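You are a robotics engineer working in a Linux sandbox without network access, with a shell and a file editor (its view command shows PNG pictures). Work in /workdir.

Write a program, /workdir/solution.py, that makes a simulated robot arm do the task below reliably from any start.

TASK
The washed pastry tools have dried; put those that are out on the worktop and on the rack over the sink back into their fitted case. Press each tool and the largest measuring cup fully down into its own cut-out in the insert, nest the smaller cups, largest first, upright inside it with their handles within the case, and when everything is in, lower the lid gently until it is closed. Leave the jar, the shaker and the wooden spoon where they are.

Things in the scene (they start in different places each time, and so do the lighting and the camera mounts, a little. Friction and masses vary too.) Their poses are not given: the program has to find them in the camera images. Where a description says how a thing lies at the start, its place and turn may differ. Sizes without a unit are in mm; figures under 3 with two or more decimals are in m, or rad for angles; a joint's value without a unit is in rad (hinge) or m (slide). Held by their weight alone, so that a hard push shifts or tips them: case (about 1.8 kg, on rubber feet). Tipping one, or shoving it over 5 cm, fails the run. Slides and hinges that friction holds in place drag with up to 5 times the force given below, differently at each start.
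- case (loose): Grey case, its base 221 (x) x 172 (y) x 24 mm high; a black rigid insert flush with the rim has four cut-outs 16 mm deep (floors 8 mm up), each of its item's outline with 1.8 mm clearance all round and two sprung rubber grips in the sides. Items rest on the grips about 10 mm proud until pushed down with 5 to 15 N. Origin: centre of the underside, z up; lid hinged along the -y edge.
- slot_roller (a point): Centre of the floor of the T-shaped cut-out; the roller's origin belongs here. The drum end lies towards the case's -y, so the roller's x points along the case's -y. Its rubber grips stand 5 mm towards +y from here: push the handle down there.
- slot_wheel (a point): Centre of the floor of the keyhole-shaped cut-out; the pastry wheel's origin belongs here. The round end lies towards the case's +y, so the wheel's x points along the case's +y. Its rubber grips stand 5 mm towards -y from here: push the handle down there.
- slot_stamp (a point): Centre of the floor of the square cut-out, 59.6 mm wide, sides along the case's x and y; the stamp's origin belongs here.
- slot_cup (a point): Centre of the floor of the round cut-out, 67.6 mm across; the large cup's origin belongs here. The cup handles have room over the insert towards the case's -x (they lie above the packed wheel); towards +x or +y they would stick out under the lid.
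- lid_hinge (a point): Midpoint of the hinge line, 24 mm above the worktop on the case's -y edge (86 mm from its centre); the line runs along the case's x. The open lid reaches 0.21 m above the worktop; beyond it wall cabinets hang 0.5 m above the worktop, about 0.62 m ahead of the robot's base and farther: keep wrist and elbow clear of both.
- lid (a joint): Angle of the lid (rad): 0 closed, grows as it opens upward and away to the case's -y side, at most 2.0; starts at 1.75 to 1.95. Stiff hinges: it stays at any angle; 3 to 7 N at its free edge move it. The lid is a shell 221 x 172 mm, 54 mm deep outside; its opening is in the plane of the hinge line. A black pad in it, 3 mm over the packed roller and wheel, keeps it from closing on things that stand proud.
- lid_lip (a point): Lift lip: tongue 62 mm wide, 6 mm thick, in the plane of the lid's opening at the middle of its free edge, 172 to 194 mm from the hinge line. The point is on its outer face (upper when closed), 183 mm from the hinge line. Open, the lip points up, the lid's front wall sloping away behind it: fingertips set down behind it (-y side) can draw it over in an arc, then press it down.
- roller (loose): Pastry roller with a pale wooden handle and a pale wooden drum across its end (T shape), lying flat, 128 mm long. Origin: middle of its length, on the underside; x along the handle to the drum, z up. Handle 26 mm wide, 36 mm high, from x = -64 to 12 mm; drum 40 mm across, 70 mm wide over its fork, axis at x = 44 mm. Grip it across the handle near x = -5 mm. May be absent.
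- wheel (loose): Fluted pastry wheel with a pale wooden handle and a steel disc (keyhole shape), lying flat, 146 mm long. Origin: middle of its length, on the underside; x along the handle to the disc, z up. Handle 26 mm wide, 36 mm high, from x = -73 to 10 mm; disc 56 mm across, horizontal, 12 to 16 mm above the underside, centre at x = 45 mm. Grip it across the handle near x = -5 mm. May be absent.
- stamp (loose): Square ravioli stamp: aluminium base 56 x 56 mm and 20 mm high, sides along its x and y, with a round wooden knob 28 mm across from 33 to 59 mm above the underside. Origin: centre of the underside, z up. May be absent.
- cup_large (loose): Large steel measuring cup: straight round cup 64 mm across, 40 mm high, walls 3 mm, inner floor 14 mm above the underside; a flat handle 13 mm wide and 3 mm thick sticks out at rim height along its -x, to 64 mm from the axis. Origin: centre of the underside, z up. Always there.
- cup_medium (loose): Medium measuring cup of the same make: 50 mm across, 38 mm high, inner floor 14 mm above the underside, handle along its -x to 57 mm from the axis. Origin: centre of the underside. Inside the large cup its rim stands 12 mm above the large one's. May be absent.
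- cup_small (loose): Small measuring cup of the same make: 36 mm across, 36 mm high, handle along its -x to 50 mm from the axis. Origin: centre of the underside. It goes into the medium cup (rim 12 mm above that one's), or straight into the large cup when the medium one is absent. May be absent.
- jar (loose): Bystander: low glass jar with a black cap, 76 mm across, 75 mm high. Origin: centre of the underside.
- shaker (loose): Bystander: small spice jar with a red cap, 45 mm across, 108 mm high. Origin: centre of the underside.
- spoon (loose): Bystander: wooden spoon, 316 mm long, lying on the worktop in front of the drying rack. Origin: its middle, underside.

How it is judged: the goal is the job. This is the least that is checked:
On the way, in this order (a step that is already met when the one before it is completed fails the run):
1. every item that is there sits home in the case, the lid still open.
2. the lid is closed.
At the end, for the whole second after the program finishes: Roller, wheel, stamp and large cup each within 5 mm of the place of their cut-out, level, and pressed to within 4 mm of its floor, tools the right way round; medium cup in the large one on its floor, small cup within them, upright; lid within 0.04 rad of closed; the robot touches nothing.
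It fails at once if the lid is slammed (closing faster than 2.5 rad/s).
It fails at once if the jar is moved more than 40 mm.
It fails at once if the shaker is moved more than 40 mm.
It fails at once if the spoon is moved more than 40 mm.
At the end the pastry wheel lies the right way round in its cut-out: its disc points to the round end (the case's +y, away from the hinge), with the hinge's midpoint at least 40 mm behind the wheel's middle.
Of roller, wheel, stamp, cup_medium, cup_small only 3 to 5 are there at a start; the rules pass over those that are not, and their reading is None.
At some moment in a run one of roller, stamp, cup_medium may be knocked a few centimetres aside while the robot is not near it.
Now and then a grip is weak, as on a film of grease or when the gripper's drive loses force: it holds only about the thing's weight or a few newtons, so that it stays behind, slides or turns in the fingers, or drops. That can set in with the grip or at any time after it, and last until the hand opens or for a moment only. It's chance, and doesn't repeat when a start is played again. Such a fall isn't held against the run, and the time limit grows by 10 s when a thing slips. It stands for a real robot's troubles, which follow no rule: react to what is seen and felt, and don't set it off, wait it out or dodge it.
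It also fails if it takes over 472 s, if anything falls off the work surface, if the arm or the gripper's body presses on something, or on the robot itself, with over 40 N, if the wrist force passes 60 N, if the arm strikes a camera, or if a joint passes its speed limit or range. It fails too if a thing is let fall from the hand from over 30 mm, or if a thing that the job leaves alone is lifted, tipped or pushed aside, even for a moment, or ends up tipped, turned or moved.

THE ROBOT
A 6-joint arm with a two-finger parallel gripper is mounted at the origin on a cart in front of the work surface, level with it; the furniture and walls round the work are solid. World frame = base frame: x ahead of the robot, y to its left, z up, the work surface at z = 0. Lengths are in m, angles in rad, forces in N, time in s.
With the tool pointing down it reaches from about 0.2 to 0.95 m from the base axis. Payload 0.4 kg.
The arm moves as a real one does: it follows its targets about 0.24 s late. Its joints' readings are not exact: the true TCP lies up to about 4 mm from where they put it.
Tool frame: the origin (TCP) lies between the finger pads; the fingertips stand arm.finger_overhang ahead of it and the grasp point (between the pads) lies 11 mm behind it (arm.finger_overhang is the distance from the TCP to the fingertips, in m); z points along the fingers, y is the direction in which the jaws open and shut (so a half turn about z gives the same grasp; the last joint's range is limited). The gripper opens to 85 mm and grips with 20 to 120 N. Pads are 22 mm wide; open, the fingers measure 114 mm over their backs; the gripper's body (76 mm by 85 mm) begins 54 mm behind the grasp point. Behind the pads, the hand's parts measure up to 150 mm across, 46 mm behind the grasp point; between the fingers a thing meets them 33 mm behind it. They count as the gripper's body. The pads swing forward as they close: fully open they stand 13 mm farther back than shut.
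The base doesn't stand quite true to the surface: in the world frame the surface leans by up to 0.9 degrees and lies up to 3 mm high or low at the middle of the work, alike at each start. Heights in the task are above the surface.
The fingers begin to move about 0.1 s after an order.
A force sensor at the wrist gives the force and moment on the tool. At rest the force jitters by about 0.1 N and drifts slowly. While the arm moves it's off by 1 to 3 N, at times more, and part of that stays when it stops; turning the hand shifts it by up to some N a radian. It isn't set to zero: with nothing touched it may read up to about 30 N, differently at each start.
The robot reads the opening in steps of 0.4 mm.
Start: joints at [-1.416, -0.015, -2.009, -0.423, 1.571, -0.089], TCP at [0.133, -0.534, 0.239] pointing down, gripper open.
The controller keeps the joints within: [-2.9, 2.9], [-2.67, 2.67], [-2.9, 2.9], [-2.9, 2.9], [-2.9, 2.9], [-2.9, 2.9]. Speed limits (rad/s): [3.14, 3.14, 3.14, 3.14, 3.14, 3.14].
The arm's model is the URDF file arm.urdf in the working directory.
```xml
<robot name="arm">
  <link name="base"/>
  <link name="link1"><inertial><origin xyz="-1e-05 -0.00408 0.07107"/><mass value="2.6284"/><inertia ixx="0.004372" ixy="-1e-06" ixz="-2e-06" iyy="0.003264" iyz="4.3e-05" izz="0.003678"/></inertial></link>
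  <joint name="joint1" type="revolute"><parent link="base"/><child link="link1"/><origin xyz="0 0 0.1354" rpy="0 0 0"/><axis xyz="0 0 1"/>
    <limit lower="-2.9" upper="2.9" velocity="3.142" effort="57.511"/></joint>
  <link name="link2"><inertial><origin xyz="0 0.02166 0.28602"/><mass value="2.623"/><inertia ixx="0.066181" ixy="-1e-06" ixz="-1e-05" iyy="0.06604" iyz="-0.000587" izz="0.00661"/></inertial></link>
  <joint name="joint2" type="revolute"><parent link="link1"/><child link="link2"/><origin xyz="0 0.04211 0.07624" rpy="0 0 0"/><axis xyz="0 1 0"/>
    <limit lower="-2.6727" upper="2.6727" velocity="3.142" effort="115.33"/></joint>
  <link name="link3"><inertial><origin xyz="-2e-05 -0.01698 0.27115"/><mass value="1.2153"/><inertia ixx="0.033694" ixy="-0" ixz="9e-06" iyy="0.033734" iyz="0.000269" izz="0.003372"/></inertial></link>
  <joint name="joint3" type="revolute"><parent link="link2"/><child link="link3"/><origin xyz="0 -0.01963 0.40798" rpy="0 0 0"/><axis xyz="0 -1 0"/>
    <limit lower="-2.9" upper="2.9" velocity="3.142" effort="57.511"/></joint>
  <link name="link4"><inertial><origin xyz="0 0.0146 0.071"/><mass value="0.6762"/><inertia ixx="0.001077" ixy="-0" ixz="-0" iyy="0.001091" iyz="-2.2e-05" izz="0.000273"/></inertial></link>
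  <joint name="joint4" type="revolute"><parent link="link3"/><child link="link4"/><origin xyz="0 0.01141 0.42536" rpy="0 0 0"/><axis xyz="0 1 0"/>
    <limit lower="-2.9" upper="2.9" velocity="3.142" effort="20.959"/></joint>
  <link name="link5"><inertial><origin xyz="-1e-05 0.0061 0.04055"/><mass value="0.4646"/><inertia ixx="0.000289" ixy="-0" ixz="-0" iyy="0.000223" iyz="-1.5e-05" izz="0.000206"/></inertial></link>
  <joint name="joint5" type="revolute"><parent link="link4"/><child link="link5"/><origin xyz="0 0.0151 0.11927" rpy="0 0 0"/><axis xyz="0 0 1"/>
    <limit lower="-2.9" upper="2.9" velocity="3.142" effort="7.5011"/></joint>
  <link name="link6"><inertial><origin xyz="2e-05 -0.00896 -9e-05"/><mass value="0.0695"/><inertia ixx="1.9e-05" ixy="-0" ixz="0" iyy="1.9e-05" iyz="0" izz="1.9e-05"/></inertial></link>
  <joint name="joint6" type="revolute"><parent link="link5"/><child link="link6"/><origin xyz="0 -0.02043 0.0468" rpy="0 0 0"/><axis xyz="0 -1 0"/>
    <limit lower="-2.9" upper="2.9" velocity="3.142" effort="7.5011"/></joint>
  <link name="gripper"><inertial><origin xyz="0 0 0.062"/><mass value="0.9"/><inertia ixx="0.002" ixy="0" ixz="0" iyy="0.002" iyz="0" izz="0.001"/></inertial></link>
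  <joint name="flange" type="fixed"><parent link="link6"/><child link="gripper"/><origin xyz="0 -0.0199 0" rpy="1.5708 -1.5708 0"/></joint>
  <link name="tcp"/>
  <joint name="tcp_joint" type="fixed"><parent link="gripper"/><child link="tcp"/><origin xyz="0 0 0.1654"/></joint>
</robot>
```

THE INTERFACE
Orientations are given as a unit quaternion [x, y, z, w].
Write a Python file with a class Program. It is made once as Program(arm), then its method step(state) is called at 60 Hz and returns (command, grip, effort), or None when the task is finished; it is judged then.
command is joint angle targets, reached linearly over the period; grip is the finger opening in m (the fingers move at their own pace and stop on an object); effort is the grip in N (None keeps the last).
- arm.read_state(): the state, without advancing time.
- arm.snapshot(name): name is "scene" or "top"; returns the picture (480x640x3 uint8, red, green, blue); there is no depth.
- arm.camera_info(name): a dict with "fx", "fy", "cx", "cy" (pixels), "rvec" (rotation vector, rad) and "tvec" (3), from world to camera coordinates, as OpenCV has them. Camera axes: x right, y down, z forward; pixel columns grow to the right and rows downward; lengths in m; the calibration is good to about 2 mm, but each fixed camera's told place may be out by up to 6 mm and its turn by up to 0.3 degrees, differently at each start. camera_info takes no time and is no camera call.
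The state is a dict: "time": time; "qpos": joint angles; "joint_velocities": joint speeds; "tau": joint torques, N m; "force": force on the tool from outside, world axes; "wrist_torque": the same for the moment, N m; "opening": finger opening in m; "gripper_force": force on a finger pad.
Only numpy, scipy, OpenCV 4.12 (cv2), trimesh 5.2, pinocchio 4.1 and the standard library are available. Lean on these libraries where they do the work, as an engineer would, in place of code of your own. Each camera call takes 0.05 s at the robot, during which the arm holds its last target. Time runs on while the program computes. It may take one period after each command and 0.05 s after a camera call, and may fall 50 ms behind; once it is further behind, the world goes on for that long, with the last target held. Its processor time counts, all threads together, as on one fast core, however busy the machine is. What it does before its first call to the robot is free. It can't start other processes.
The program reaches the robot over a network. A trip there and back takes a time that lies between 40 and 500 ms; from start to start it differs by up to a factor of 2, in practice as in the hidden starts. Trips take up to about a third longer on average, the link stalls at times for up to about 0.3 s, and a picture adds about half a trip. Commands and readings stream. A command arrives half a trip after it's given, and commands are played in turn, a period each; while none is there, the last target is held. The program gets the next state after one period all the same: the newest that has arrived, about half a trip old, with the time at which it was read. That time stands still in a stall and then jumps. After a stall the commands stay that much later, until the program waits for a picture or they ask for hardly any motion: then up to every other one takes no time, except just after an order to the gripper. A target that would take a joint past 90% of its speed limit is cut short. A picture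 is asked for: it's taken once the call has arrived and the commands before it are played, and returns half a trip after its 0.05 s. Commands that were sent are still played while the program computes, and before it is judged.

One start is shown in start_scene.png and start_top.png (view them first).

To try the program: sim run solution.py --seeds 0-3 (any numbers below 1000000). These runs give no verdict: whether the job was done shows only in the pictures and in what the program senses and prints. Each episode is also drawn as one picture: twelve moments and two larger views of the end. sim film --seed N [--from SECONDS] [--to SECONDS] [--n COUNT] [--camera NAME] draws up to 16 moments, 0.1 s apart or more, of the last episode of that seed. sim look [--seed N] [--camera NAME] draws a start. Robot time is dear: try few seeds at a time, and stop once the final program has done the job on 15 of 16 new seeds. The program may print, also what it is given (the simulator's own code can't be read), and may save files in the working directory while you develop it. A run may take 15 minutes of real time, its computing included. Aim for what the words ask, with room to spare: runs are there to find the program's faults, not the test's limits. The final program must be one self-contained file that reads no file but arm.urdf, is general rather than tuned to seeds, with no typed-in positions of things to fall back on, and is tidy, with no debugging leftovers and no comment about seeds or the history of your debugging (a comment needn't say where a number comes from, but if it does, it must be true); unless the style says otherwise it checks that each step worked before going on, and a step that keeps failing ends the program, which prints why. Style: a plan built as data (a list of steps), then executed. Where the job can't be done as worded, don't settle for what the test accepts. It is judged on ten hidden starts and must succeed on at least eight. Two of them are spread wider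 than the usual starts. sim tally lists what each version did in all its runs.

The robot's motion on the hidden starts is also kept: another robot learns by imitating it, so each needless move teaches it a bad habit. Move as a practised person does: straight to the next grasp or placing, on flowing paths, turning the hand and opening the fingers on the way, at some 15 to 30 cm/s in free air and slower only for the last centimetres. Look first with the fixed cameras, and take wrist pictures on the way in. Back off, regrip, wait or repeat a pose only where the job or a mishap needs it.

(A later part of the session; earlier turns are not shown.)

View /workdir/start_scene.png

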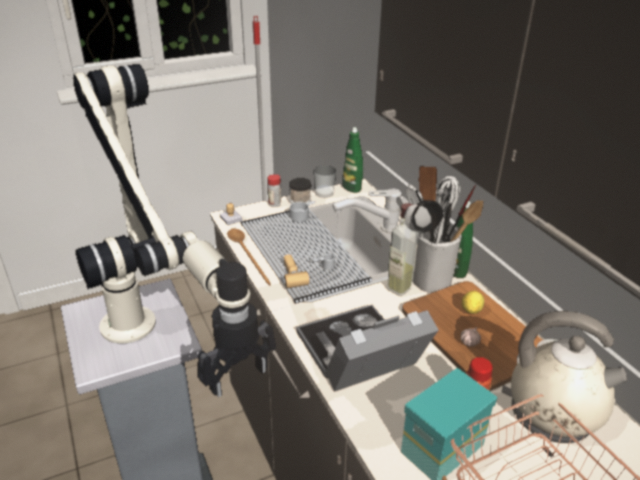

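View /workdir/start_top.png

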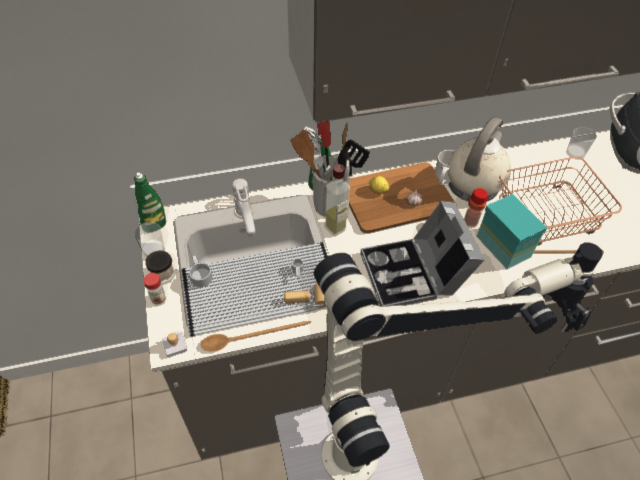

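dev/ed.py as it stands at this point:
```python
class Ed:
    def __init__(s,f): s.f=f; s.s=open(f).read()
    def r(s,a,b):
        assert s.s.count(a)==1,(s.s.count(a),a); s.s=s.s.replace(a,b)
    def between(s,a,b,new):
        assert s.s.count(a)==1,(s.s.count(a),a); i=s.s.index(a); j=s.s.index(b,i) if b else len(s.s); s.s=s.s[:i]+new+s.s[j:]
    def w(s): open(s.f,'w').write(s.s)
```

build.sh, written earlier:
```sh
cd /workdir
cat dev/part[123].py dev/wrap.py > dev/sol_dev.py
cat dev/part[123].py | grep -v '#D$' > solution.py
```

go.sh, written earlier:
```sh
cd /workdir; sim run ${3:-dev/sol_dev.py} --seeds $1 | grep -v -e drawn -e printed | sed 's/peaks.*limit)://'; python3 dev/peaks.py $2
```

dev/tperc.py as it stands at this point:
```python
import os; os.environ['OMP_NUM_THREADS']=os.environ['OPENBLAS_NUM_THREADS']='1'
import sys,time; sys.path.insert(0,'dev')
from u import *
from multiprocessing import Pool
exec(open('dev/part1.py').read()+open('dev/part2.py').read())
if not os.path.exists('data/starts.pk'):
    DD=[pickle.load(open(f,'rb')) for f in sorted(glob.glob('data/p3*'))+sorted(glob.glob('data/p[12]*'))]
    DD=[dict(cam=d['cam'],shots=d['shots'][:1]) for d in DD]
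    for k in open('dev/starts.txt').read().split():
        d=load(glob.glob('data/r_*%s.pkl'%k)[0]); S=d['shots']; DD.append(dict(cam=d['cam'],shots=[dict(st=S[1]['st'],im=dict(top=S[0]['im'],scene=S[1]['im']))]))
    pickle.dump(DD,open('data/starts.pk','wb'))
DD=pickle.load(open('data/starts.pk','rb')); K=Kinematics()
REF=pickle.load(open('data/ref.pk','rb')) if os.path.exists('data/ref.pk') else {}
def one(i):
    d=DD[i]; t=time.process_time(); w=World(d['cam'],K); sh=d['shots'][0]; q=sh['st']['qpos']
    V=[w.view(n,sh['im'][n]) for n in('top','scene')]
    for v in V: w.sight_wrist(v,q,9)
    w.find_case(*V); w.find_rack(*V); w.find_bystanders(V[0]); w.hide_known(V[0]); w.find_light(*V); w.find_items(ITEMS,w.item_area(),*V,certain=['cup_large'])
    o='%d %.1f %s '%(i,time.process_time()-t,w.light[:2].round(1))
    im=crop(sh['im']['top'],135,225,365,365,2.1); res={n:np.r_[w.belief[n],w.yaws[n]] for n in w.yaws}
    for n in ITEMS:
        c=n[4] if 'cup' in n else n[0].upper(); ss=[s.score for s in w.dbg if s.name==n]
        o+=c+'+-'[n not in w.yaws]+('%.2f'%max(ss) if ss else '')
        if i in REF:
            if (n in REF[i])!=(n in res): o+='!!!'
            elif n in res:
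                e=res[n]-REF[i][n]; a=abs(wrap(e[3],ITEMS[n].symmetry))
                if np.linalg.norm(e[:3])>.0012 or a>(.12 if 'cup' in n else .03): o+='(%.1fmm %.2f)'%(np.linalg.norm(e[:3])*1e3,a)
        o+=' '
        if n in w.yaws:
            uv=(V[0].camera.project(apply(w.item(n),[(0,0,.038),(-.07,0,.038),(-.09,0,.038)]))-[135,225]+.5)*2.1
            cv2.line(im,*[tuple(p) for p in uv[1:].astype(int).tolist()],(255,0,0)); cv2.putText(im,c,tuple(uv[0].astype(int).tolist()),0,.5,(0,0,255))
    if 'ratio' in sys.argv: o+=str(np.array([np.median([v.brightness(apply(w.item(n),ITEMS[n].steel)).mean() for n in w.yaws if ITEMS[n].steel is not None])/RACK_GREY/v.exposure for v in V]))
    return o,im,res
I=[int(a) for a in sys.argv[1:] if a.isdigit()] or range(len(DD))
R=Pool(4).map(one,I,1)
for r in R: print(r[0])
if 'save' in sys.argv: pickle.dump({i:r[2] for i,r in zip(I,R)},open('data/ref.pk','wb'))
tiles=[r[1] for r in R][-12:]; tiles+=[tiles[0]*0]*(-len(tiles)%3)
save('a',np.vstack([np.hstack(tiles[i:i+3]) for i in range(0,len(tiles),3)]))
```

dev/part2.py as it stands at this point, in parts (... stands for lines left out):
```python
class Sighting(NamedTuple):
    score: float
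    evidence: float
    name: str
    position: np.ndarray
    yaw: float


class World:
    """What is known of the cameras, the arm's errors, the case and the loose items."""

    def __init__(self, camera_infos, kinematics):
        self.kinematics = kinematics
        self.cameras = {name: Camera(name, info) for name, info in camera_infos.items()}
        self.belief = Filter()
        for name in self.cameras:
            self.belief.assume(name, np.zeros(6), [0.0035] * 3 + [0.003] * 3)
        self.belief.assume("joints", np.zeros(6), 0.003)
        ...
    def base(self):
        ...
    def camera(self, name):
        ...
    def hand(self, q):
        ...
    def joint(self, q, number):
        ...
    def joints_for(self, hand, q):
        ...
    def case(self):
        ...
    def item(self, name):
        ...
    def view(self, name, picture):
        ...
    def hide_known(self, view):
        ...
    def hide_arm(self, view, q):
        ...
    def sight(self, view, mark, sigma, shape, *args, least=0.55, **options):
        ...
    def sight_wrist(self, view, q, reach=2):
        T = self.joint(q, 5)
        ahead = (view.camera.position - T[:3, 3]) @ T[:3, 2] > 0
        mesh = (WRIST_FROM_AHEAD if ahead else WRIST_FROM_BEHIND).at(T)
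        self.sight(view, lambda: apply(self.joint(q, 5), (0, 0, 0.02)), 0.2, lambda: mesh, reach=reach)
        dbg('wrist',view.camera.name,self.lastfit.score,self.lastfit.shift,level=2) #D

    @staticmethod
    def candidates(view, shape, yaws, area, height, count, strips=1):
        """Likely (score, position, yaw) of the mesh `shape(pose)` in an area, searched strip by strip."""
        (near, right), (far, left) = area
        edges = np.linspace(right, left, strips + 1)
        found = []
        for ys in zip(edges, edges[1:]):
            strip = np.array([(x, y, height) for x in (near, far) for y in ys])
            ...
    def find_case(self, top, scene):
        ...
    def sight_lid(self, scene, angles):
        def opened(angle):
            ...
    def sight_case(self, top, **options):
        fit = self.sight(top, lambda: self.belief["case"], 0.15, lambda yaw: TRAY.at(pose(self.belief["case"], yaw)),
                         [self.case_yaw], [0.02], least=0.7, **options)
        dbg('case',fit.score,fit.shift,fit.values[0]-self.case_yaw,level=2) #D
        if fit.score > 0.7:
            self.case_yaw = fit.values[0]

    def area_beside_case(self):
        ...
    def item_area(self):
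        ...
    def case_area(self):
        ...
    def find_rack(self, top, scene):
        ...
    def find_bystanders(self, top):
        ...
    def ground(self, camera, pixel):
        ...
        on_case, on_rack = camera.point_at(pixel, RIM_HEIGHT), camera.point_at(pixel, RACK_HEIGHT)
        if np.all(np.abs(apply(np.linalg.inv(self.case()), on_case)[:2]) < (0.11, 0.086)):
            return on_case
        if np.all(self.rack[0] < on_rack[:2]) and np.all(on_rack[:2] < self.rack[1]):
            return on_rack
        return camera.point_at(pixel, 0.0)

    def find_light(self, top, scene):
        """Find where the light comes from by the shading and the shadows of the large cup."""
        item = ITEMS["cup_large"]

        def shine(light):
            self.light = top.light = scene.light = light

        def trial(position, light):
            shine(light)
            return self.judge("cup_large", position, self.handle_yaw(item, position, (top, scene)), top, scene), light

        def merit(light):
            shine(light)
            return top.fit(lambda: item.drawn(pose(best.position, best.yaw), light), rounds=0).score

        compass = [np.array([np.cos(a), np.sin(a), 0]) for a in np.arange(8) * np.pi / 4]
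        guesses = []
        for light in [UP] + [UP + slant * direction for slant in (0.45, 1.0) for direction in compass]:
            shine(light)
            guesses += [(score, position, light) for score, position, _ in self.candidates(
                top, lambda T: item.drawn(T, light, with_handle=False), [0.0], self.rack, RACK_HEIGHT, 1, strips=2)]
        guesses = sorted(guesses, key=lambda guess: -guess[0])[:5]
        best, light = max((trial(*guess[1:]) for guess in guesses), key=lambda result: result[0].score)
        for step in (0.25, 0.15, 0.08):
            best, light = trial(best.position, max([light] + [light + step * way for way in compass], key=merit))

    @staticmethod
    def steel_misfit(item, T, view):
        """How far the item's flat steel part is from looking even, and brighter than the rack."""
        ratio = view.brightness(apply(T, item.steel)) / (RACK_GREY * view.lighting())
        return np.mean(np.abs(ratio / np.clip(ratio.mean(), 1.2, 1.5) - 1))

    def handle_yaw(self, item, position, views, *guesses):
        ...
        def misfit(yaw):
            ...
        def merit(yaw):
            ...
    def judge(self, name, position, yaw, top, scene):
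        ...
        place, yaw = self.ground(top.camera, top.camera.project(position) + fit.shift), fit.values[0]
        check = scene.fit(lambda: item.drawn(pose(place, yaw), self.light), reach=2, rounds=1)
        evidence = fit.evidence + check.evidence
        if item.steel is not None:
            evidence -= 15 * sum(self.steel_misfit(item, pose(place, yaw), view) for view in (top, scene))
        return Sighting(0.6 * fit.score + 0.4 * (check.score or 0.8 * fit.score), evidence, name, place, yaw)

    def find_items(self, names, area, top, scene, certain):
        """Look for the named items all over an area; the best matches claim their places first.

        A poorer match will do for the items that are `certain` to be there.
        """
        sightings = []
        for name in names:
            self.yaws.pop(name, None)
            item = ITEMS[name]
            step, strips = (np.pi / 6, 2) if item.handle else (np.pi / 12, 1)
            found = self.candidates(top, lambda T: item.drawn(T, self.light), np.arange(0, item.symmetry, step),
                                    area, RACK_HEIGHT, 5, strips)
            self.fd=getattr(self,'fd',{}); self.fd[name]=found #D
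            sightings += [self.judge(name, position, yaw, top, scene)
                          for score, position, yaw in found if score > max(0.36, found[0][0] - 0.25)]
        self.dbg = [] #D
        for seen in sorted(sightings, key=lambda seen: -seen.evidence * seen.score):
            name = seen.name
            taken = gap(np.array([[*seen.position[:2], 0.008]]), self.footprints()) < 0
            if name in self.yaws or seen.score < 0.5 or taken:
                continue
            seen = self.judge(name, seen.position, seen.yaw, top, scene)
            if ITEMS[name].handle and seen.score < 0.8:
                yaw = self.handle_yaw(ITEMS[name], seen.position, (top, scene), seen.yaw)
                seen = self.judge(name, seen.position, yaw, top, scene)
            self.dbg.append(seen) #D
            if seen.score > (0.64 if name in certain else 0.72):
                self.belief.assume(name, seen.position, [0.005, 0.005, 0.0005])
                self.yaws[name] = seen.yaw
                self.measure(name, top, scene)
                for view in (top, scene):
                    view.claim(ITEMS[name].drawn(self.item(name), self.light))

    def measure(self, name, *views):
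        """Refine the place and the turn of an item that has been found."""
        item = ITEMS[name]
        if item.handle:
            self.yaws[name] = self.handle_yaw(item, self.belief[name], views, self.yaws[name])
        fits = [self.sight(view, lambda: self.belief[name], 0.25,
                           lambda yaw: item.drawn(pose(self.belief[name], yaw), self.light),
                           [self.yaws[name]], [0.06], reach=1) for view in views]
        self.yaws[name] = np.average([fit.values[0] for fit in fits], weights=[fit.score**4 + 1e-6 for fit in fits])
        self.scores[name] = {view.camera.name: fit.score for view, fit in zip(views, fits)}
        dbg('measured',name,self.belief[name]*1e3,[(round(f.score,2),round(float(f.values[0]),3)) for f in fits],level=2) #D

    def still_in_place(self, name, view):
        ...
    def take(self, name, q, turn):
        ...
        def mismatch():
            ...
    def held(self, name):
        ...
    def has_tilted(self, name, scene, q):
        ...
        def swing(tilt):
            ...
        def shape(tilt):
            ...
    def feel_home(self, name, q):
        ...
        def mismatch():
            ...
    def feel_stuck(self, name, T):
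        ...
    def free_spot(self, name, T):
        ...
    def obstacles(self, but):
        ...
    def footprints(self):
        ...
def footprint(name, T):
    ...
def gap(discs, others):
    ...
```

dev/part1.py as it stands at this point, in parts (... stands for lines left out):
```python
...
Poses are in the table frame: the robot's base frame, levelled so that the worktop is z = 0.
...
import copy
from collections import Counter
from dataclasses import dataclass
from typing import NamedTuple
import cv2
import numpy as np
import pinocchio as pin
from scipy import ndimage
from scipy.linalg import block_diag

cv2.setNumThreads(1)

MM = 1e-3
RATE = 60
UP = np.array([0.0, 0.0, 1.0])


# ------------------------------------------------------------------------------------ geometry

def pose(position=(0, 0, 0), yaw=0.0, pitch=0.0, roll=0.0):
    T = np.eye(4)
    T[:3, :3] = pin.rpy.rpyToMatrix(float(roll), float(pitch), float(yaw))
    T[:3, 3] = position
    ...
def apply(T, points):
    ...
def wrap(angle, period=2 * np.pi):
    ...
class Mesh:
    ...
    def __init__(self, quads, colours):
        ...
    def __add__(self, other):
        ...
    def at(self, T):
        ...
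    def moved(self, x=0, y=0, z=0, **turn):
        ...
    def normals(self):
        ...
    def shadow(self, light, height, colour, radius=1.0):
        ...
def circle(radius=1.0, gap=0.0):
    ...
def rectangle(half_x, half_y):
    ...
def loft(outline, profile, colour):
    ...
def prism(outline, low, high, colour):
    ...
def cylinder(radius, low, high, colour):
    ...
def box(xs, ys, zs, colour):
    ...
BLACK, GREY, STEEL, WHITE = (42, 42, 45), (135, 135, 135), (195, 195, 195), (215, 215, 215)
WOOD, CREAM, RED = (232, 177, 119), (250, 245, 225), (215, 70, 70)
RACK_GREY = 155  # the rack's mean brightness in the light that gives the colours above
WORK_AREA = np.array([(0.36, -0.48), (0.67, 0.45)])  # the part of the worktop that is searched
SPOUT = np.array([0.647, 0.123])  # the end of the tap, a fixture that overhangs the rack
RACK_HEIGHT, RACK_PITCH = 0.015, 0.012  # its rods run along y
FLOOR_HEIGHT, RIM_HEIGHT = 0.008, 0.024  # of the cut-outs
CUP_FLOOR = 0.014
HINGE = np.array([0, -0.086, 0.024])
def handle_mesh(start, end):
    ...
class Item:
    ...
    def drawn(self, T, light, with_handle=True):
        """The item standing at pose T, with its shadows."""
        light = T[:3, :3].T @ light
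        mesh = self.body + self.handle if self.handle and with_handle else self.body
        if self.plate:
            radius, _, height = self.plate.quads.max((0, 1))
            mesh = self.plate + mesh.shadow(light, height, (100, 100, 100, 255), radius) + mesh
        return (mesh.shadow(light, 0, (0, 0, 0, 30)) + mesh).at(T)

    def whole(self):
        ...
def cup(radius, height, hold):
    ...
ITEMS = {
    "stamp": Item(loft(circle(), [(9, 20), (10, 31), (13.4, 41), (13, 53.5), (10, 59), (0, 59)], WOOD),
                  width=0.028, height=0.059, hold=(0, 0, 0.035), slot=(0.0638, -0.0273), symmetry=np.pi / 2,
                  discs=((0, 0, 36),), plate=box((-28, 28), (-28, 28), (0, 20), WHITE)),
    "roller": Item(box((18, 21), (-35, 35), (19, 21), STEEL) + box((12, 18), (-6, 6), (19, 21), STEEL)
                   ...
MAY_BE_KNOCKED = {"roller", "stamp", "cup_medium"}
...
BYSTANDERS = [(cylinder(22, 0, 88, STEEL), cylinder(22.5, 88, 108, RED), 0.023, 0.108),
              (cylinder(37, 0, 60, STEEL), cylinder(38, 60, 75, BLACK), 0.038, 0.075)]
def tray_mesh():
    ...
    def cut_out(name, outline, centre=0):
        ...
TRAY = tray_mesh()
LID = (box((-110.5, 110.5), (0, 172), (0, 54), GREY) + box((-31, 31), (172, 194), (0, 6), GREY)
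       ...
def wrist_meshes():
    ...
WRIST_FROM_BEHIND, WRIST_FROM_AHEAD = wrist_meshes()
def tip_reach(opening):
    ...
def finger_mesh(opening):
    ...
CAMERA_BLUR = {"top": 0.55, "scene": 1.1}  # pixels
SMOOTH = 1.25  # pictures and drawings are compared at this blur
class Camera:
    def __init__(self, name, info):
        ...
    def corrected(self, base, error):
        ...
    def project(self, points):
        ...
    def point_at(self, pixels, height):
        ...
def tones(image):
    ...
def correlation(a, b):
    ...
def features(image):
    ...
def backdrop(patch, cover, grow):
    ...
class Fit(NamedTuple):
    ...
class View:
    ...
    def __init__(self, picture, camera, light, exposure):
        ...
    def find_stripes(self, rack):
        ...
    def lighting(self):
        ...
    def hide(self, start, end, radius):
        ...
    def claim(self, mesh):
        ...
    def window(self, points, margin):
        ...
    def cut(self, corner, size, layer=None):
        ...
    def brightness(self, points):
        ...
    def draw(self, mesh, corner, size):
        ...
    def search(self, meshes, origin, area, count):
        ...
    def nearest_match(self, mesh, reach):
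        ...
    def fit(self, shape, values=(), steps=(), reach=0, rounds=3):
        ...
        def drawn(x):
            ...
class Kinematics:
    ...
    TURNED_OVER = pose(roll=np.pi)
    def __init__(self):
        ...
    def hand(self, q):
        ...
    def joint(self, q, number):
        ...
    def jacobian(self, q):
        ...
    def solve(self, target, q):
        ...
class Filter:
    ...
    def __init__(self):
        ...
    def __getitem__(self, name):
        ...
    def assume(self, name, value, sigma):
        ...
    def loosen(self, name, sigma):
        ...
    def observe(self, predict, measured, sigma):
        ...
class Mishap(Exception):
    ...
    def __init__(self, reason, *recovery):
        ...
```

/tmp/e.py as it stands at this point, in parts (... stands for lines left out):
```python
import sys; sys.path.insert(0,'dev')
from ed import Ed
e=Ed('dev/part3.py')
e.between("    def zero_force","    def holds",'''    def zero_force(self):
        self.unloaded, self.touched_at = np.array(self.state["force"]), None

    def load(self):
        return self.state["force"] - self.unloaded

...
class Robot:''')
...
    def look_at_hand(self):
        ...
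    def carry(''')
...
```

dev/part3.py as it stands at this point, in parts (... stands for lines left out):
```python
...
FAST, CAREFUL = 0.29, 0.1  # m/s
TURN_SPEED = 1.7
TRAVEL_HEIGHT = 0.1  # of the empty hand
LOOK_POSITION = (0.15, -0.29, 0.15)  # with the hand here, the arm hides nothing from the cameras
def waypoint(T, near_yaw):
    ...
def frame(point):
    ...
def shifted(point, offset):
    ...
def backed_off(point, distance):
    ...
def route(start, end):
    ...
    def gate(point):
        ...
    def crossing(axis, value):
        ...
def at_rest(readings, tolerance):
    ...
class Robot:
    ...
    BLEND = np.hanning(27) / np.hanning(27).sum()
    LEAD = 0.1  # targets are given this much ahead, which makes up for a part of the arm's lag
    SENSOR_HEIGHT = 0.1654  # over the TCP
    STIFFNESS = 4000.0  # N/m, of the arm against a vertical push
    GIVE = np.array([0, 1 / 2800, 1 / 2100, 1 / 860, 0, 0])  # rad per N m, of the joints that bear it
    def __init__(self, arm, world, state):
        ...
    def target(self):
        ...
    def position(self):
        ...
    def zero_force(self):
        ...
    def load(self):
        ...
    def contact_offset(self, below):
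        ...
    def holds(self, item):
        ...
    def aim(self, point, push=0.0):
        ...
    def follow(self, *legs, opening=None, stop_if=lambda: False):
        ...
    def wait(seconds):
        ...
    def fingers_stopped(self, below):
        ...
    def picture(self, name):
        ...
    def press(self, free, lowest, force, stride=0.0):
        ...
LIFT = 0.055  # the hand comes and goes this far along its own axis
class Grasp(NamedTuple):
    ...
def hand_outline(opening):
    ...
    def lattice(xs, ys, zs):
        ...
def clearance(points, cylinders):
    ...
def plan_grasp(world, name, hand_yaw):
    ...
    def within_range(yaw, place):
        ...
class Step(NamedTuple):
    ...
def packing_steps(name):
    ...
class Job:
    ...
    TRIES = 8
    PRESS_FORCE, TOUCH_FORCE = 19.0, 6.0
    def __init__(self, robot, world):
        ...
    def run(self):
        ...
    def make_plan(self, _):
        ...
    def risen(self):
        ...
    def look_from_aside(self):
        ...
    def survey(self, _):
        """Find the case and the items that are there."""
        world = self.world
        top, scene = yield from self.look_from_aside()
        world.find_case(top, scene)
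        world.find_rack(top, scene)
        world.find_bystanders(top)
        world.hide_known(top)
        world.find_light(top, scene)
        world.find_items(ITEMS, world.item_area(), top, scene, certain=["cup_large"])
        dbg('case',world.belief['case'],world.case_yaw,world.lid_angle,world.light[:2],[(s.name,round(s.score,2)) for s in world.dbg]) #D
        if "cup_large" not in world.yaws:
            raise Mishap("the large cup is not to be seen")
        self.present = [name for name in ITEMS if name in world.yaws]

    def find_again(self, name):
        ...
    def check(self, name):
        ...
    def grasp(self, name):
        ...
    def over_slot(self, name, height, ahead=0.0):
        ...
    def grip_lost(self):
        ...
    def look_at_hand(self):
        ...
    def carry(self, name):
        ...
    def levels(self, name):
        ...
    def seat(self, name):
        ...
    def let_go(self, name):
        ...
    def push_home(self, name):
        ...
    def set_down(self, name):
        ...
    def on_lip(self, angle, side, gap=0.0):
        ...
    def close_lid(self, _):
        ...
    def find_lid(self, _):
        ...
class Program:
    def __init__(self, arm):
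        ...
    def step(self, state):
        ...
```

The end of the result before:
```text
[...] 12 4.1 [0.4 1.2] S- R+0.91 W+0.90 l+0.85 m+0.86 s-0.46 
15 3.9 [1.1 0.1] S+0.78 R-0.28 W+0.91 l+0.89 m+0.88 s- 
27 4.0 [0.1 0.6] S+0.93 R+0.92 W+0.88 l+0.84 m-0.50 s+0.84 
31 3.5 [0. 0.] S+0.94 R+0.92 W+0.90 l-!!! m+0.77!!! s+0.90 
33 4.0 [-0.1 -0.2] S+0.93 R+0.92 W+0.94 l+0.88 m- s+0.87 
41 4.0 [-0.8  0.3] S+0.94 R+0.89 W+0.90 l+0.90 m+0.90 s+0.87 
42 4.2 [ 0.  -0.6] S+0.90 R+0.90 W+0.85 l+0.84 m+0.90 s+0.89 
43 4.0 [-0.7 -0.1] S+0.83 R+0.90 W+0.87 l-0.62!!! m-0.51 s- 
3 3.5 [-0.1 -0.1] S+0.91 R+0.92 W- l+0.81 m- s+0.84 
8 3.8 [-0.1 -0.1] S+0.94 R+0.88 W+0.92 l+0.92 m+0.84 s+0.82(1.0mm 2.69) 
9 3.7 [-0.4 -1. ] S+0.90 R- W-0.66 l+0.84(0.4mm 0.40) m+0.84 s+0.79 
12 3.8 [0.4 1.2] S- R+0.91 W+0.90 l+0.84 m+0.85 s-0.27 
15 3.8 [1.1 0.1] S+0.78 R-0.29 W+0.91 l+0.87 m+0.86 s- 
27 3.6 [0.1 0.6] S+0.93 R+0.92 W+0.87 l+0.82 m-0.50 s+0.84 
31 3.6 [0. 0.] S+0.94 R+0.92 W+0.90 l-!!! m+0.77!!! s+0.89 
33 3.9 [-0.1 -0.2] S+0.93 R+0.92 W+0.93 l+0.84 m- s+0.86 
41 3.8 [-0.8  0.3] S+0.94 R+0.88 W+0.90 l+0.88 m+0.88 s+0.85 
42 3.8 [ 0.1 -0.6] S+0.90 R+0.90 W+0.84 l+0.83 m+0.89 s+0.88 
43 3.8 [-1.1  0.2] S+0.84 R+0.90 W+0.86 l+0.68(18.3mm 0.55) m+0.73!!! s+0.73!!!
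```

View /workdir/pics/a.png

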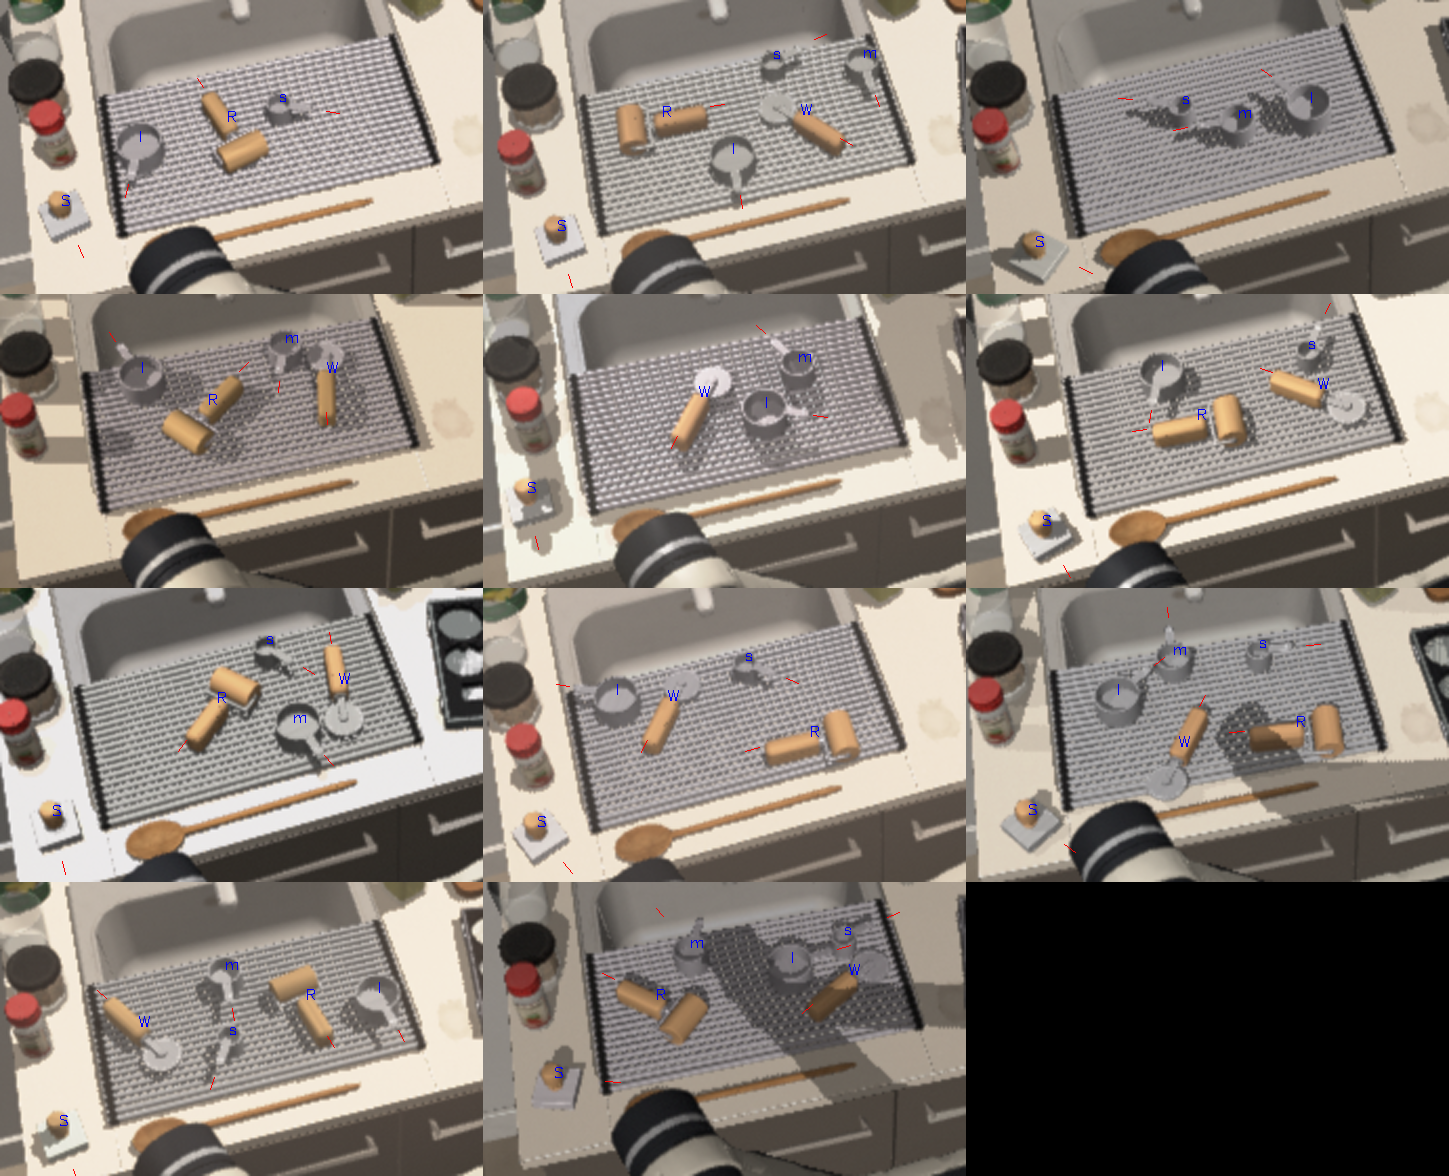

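```bash
cd /workdir && python3 - <<'E'
import sys; sys.path.insert(0,'dev')
from ed import Ed
e=Ed('dev/part2.py')
e.r("1.2, 1.5) - 1","1.1, 1.4) - 1")
e.between("    def find_light","    @staticmethod\n    def steel",'''    def shine(self, light, *views):
        for holder in (self, *views):
            holder.light = light

    def find_light(self, top, scene):
        """Find roughly where the light comes from, by the shading and the shadows of the large cup."""
        item = ITEMS["cup_large"]

        def trial(position, light):
            self.shine(light, top, scene)
            return self.judge("cup_large", position, self.handle_yaw(item, position, (top, scene)), top, scene), light

        guesses = []
        for light in [UP, *(UP + 0.45 * COMPASS), *(UP + COMPASS)]:
            self.shine(light, top)
            guesses += [(score, position, light) for score, position, _ in self.candidates(
                top, lambda T: item.drawn(T, light, with_handle=False), [0.0], self.rack, RACK_HEIGHT, 1, strips=2)]
        guesses = sorted(guesses, key=lambda guess: -guess[0])[:4]
        best, light = max((trial(*guess[1:]) for guess in guesses), key=lambda result: result[0].score)
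        self.shine(light, top, scene)
        for step in (0.25, 0.15, 0.08):
            self.adjust_light({best.name: pose(best.position, best.yaw)}, step, top)
            best, _ = trial(best.position, self.light)

    def adjust_light(self, poses, step, *views):
        """Move the light by a step, if that makes items at these poses match the pictures better."""
        def merit(light):
            self.shine(light, *views)
            return sum(view.fit(ITEMS[name].drawn, rounds=0, fixed=(T, light)).score
                       for name, T in poses.items() for view in views)

        self.shine(max([self.light, *(self.light + step * COMPASS)], key=merit), *views)

    def find_all(self, top, scene):
        """The first look. While the items match poorly, the light is fitted to them and they are sought anew."""
        self.find_case(top, scene)
        self.find_rack(top, scene)
        self.find_bystanders(top)
        self.hide_known(top)
        self.find_light(top, scene)
        for steps in ((), (0.3, 0.3, 0.15), (0.2, 0.1)):
            for step in steps:
                self.adjust_light({name: self.item(name) for name in self.yaws}, step, top, scene)
            self.find_items(ITEMS, self.item_area(), copy.deepcopy(top), copy.deepcopy(scene), certain=["cup_large"])
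            if "cup_large" in self.yaws and len(self.yaws) >= 4:
                if all(np.mean(list(self.scores[name].values())) > 0.79 for name in self.yaws):
                    break

'''.replace("view.fit(ITEMS[name].drawn, rounds=0, fixed=(T, light))","view.fit(lambda: ITEMS[name].drawn(T, light), rounds=0)"))
e.between("            name = seen.name\n            taken","            self.dbg.append",'''            taken = gap(np.array([[*seen.position[:2], 0.008]]), self.footprints()) < 0
            if seen.name in self.yaws or seen.score < 0.5 or taken:
                continue
            seen = self.refine(seen, top, scene)
            if ITEMS[seen.name].handle and 0.6 < seen.score < 0.86:
                other_sizes = [seen._replace(name=name) for name in names
                               if ITEMS[name].handle and name not in (seen.name, *self.yaws)]
                seen = max([seen] + [self.refine(other, top, scene) for other in other_sizes], key=Sighting.rank)
            name = seen.name
''')
e.r("key=lambda seen: -seen.evidence * seen.score)","key=Sighting.rank, reverse=True)")
e.r('''    yaw: float


class World''','''    yaw: float

    def rank(self):
        return self.evidence * self.score


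class World''')
e.r('''    def find_items(self''','''    def refine(self, seen, top, scene):
        name = seen.name
        seen = self.judge(name, seen.position, seen.yaw, top, scene)
        if not ITEMS[name].handle:
            return seen
        yaw = self.handle_yaw(ITEMS[name], seen.position, (top, scene), seen.yaw)
        return self.judge(name, seen.position, yaw, top, scene)

    def find_items(self''')
e.r("views, self.yaws[name])\n","views, self.yaws[name], *np.arange(0, 6.2, 0.3))\n")
e.w()
e=Ed('dev/part1.py')
e.r("UP = np.array([0.0, 0.0, 1.0])\n","UP = np.array([0.0, 0.0, 1.0])\nCOMPASS = np.array([(np.cos(angle), np.sin(angle), 0) for angle in np.arange(8) * np.pi / 4])\n"); e.w()
e=Ed('dev/part3.py')
e.between("        world.find_case(top","        dbg('case'","        world.find_all(top, scene)\n"); e.w()
e=Ed('dev/tperc.py')
e.between("    w.find_case(*V)","    o='%d","    w.find_all(*V)\n"); e.w()
E
python3 dev/tperc.py
```

```text
0 3.9 [0.7 0.7] S+0.91 R+0.93 W- l+0.85 m- s+0.88 
1 4.1 [-0.  -0.1] S+0.93 R+0.91 W+0.84 l+0.94 m+0.92 s+0.90 
2 4.1 [-0. -0.] S+0.94 R+0.90 W+0.93 l+0.90 m+0.91 s+0.92 
3 3.9 [-0.1 -0.1] S+0.91 R+0.92 W- l+0.88 m- s+0.84 
4 3.8 [-0.  -0.2] S- R- W+0.89 l+0.94 m+0.92 s+0.92 
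5 3.9 [0.2 0. ] S+0.91 R- W+0.83 l+0.86 m+0.86 s- 
6 3.9 [-0.1  0.1] S+0.94 R+0.92 W- l+0.93 m+0.88 s+0.88 
7 4.0 [ 0.1 -0.1] S+0.95 R+0.92 W+0.93 l+0.93 m+0.92 s+0.90 
8 4.4 [-0.1 -0.1] S+0.94 R+0.88 W+0.92 l+0.92 m+0.84 s+0.86(0.9mm 2.73) 
9 11.0 [-0.5 -1. ] S+0.90 R- W-0.64 l+0.85(1.0mm 0.40) m+0.84 s+0.79 
10 3.8 [-0.   0.1] S- R+0.92 W+0.90 l+0.93 m- s+0.88 
11 3.8 [ 0.1 -0.3] S+0.94 R+0.92 W+0.91 l+0.90 m- s+0.89 
12 4.3 [0.4 1.2] S- R+0.91 W+0.90 l+0.84 m+0.85 s-0.27 
13 3.7 [0.2 0. ] S+0.93 R- W+0.89 l+0.95 m+0.93 s- 
14 4.0 [-0.2  0.1] S+0.94 R+0.91 W+0.92 l+0.91 m- s- 
15 4.0 [1.1 0.1] S+0.78 R-0.29 W+0.91 l+0.87 m+0.86 s- 
16 4.3 [ 0.1 -0.2] S+0.94 R+0.91 W- l+0.93 m+0.90 s-0.40 
17 4.2 [-0.1 -0.1] S- R+0.92 W+0.89 l+0.91 m+0.87 s+0.90 
18 4.8 [ 0.2 -0.1] S+0.94 R+0.92 W+0.90 l+0.94 m+0.91 s+0.93 
19 3.9 [ 0.1 -0.6] S+0.93 R-0.19 W+0.89 l+0.90 m- s+0.82 
20 3.9 [-0.  -0.1] S+0.95 R+0.87 W+0.93 l+0.92 m+0.90 s+0.89 
21 4.1 [ 0.2 -0.1] S- R+0.91 W- l+0.88 m+0.89 s+0.91 
22 4.3 [ 0.1 -0.4] S+0.93 R+0.92 W+0.89 l+0.88 m+0.90 s+0.88 
23 3.5 [ 0.1 -0.2] S+0.89 R+0.90 W+0.90 l+0.91 m- s- 
24 4.0 [0.  0.2] S+0.94 R+0.91 W+0.93 l+0.92 m+0.90 s+0.90 
25 3.8 [ 0.2 -0.2] S+0.91 R+0.91 W- l+0.91 m- s+0.89 
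26 3.7 [-0.1 -0.1] S+0.96 R+0.86 W- l+0.92 m+0.89 s- 
27 4.0 [0.1 0.6] S+0.93 R+0.92 W+0.87 l+0.89 m-0.51 s+0.84 
28 4.2 [0.  0.1] S+0.91 R-0.15 W+0.93 l+0.94 m+0.94 s+0.92 
29 4.4 [0.1 0. ] S+0.92 R+0.89 W+0.92 l+0.94 m+0.90 s+0.92 
30 3.8 [-0.  -0.1] S- R+0.91 W+0.91 l+0.92 m- s+0.89 
31 3.9 [0. 0.] S+0.94 R+0.92 W+0.90 l+0.92 m-0.53 s+0.89 
32 3.8 [-0.   0.1] S+0.93 R+0.91 W+0.88 l+0.91 m- s+0.88 
33 4.1 [-0.1 -0.2] S+0.93 R+0.92 W+0.93 l+0.86 m- s+0.86 
34 4.0 [0.2 0. ] S+0.95 R+0.93 W+0.86 l+0.92 m+0.93 s+0.91 
35 4.0 [0.3 0.1] S- R+0.89 W+0.89 l+0.86 m+0.88 s-0.52 
36 3.5 [-0.  -0.2] S+0.96 R+0.92 W+0.87 l+0.93 m- s+0.93 
37 4.2 [0.3 0.2] S- R+0.91 W-0.47 l+0.90 m+0.92 s+0.89 
38 3.8 [0.  0.2] S- R+0.89 W+0.90 l+0.93 m+0.92 s- 
39 4.2 [-0.  -0.1] S- R+0.93 W+0.86 l+0.93 m+0.86 s+0.90 
40 4.0 [-0.   0.1] S+0.95 R- W+0.92 l+0.94 m+0.94 s+0.88 
41 4.2 [-0.8  0.3] S+0.94 R+0.88 W+0.90 l+0.88 m+0.88 s+0.85 
42 4.2 [ 0.1 -0.6] S+0.90 R+0.90 W+0.84 l+0.83 m+0.89 s+0.88 
43 11.6 [-1.1  0.1] S+0.84 R+0.90 W+0.86 l+0.69(18.5mm 0.56) m+0.74!!! s+0.73!!!
```

```bash
cd /workdir && python3 - <<'E'
import sys; sys.path.insert(0,'dev')
from ed import Ed
e=Ed('dev/part2.py')
e.r("(0.64 if name in certain else 0.72)","(0.66 if ITEMS[name].handle else 0.72) - 0.06 * (name in certain)")
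e.r("> 0.79 for","> 0.76 for"); e.r("((), (0.3, 0.3, 0.15), (0.2, 0.1))","((), (0.3, 0.3, 0.15))")
e.w()
E
sed -i 's/(0, 0, 0, 30)/(0, 0, 0, 60)/' dev/part1.py;  python3 dev/tperc.py 3 8 9 12 15 19 27 31 33 41 42 43
```

View /workdir/pics/a.png

```text
3 3.7 [-0.3 -0.1] S+0.91 R+0.92 W- l+0.87 m- s+0.85 
8 4.3 [-0.1 -0.1] S+0.94 R+0.89 W+0.93 l+0.92 m+0.84 s+0.85(1.0mm 2.74) 
9 7.6 [-0.5 -1. ] S+0.90 R- W-0.63 l+0.81(0.7mm 0.40) m+0.82 s+0.78 
12 4.2 [0.  0.6] S- R+0.91 W+0.89 l+0.73 m+0.76 s- 
15 4.2 [1.1 0.1] S+0.80 R-0.33 W+0.89 l+0.84 m+0.78 s- 
19 3.6 [ 0.1 -0.6] S+0.93 R-0.18 W+0.89 l+0.88 m- s+0.77 
27 3.9 [0.  0.5] S+0.94 R+0.92 W+0.88 l+0.88 m-0.45 s+0.83 
31 3.6 [0. 0.] S+0.94 R+0.92 W+0.90 l+0.92 m-0.52 s+0.88 
33 3.8 [-0.  -0.2] S+0.93 R+0.92 W+0.93 l+0.86 m- s+0.86 
41 4.1 [-0.8  0.3] S+0.93 R+0.88 W+0.90 l+0.88 m+0.86 s+0.85 
42 4.2 [ 0.1 -0.5] S+0.90 R+0.90 W+0.84 l+0.82 m+0.88 s+0.86 
43 8.2 [-1.1  0.1] S+0.84 R+0.90 W+0.86 l+0.68(18.7mm 0.54) m+0.73!!! s+0.75!!!
```

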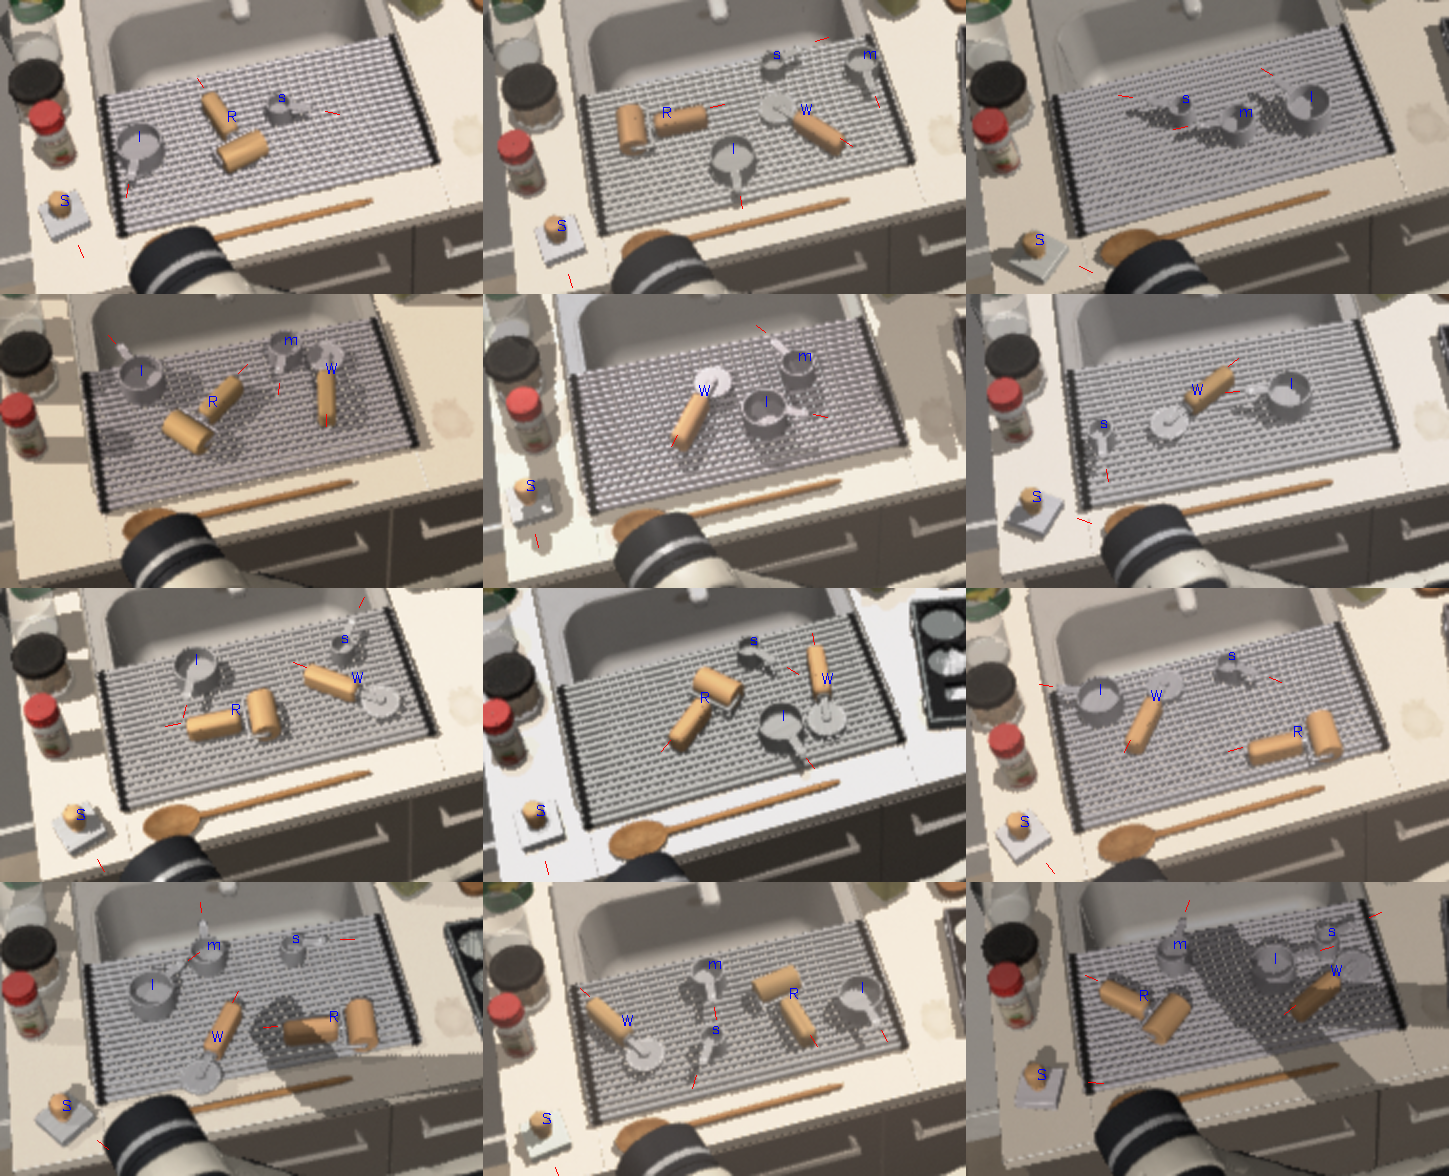

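```bash
cd /workdir && sed -i 's/(0, 0, 0, 60)/(0, 0, 0, 30)/' dev/part1.py; sh dev/build.sh; python3 -m pyflakes solution.py; awk 'length>120{print FILENAME":"FNR": "length}' solution.py; sh dev/go.sh 205-206 2; sh dev/go.sh 201 1
```

```text
seed 205: ran (88.28 s, 5.32 s of it while the program computed)
   {'wrist_N': 28.86, 'joint_speed': 0.54}
    data/r_17992252259433.pkl
    1.4 case [ 0.504 -0.269 -0.   ] -0.2 1.837 [-1.071  0.151] [('roller', 0.9), ('wheel', 0.86), ('stamp', 0.84), ('cup_large', 0.68), ('cup_medium', 0.75), ('cup_small', 0.73)]
    14.5 inhand 0.664 0.718 1.149
    21.6 pressed stamp -1.428 [ 0.644  0.333 19.144] 13.198 [-16.  -2.   0.]
    21.9 KNOCK {'roller'} [('roller', 0.85, array([0.571, 0.214, 0.015]))]
    21.9 grasp roller [ 0.575  0.222  0.045 -2.114 -0.48 ] -1.793
    seat roller: caught on the rim, moving over
    33.9 BLOCKED -13.171 [  -7.788 -104.84     0.   ]
    38.9 pressed roller 2.019 [-3.123  4.228 19.014] 7.673 [-11. -89.   0.]
    39.1 KNOCK {'cup_medium'} [('cup_medium', 0.76, array([0.661, 0.195, 0.015]))]
    50.3 pressed wheel -0.524 [-6.391  1.648 19.079] 7.522 [13. 21. -0.]
    55.9 inhand 0.722 0.777 0.223
    60.4 pressed cup_large -1.273 [-7.19   2.762 19.51 ] 7.659 [ 0. -5.  0.]
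    60.7 grasp cup_medium [ 0.66   0.195  0.048 -0.27  -0.24 ] -0.226
    71.5 pressed cup_medium -0.567 [-3.868  1.557  6.424] 0.067 [27.  0. -0.]
    76.0 inhand 0.704 0.755 -0.157
    79.9 pressed cup_small -0.491 [-1.447  0.185  6.283] 0.04 [-28.  -6.   0.]
    85.9 lid -1.011 14.337
    Packed stamp, roller, wheel, cup_large, cup_medium, cup_small; the lid is shut.
seed 206: ran (114.17 s, 6.21 s of it while the program computed)
   {'wrist_N': 33.54, 'joint_speed': 0.55}
    data/r_17992252257931.pkl
    1.4 case [ 0.518 -0.29   0.   ] -0.17 1.942 [ 0.083 -0.57 ] [('roller', 0.9), ('wheel', 0.84), ('stamp', 0.9), ('cup_medium', 0.89), ('cup_large', 0.83), ('cup_small', 0.88)]
    12.6 inhand 0.556 0.641 1.187
    12.6 MISHAP
    carry stamp: it has turned in the fingers
    20.7 again [('roller', 0.9, array([0.521, 0.046, 0.015])), ('wheel', 0.84, array([0.541, 0.279, 0.015])), ('stamp', 0.91, array([0.484, 0.089, 0.015])), ('cup_medium', 0.89, array([0.605, 0.146, 0.015])), ('cup_large', 0.83, array([ 0.504, -0.055,  0.015])), ('cup_small', 0.86, array([0.495, 0.162, 0.015]))]
    20.7 again []
    29.3 inhand 0.552 0.635 1.186
    29.3 MISHAP
    carry stamp: it has turned in the fingers
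    37.7 again [('roller', 0.9, array([0.521, 0.042, 0.015])), ('wheel', 0.84, array([0.541, 0.279, 0.015])), ('stamp', 0.91, array([0.483, 0.087, 0.015])), ('cup_medium', 0.88, array([0.605, 0.146, 0.015])), ('cup_large', 0.84, array([ 0.504, -0.055,  0.015])), ('cup_small', 0.87, array([0.495, 0.161, 0.015]))]
    37.7 again []
    45.1 MISHAP
    carry stamp: it stayed behind
    54.6 pressed stamp -1.546 [-2.255  4.215 19.035] 9.671 [-4. -8.  0.]
    64.7 pressed roller -0.993 [-1.797  3.971 19.156] 8.468 [-14.  -3.   0.]
    76.5 pressed wheel -0.727 [-4.98   3.37  19.207] 8.884 [ 1. -3.  0.]
    81.2 inhand 0.692 0.747 -0.203
    85.8 pressed cup_large -0.491 [-4.284  1.979 19.181] 7.586 [ 2.  9. -0.]
    86.1 grasp cup_medium [ 0.604  0.145  0.048 -0.044 -0.12 ] -0.174
    96.2 pressed cup_medium -0.458 [-0.467 -0.515  6.214] 0.069 [25. 11. -0.]
    105.7 pressed cup_small -0.487 [-0.968  0.241  6.417] 0.064 [-3. -5.  0.]
    111.8 lid -2.769 20.084
    Packed stamp, roller, wheel, cup_large, cup_medium, cup_small; the lid is shut.
2 run
57931 [('set_', 'stamp', 12), ('set_', 'stamp', 11), ('seat', 'stamp', 22), ('seat', 'oller', 28), ('seat', 'wheel', 26), ('seat', 'large', 23), ('seat', 'edium', 9), ('seat', 'small', 9), ('clos', '', 25)]
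59433 [('seat', 'stamp', 22), ('seat', 'oller', 23), ('seat', 'wheel', 25), ('seat', 'large', 26), ('seat', 'edium', 15), ('seat', 'small', 9), ('clos', '', 18)]
seed 201: ran (61.47 s, 2.23 s of it while the program computed)
   {'wrist_N': 38.54, 'joint_speed': 0.55}
    data/r_17992255689686.pkl
    1.4 case [ 0.505 -0.257  0.   ] -0.076 1.895 [0. 0.] [('wheel', 0.92), ('cup_medium', 0.9), ('cup_large', 0.91), ('cup_small', 0.92)]
    9.0 MISHAP
    carry wheel: it stayed behind
    seat wheel: caught on the rim, moving over
    18.1 BLOCKED -7.555 [ -7.555 -56.115   0.   ]
    22.3 pressed wheel 1.398 [-5.023  2.509 19.099] 7.502 [16. 37. -0.]
    22.6 grasp cup_large [ 0.61   0.112  0.042 -1.603  0.36 ] -2.918
    33.2 pressed cup_large -1.637 [-7.128 -0.402 19.111] 6.846 [63. 16. -0.]
    42.7 pressed cup_medium 0.274 [-1.031  0.263  6.439] 0.082 [-45.  18.   0.]
    52.9 pressed cup_small -0.926 [-1.273  0.534  6.103] 0.062 [  0. -35.   0.]
    59.0 lid -2.199 22.072
    Packed wheel, cup_large, cup_medium, cup_small; the lid is shut.
1 run
89686 [('seat', 'wheel', 25), ('seat', 'large', 26), ('seat', 'edium', 12), ('seat', 'small', 12), ('clos', '', 29)]
```

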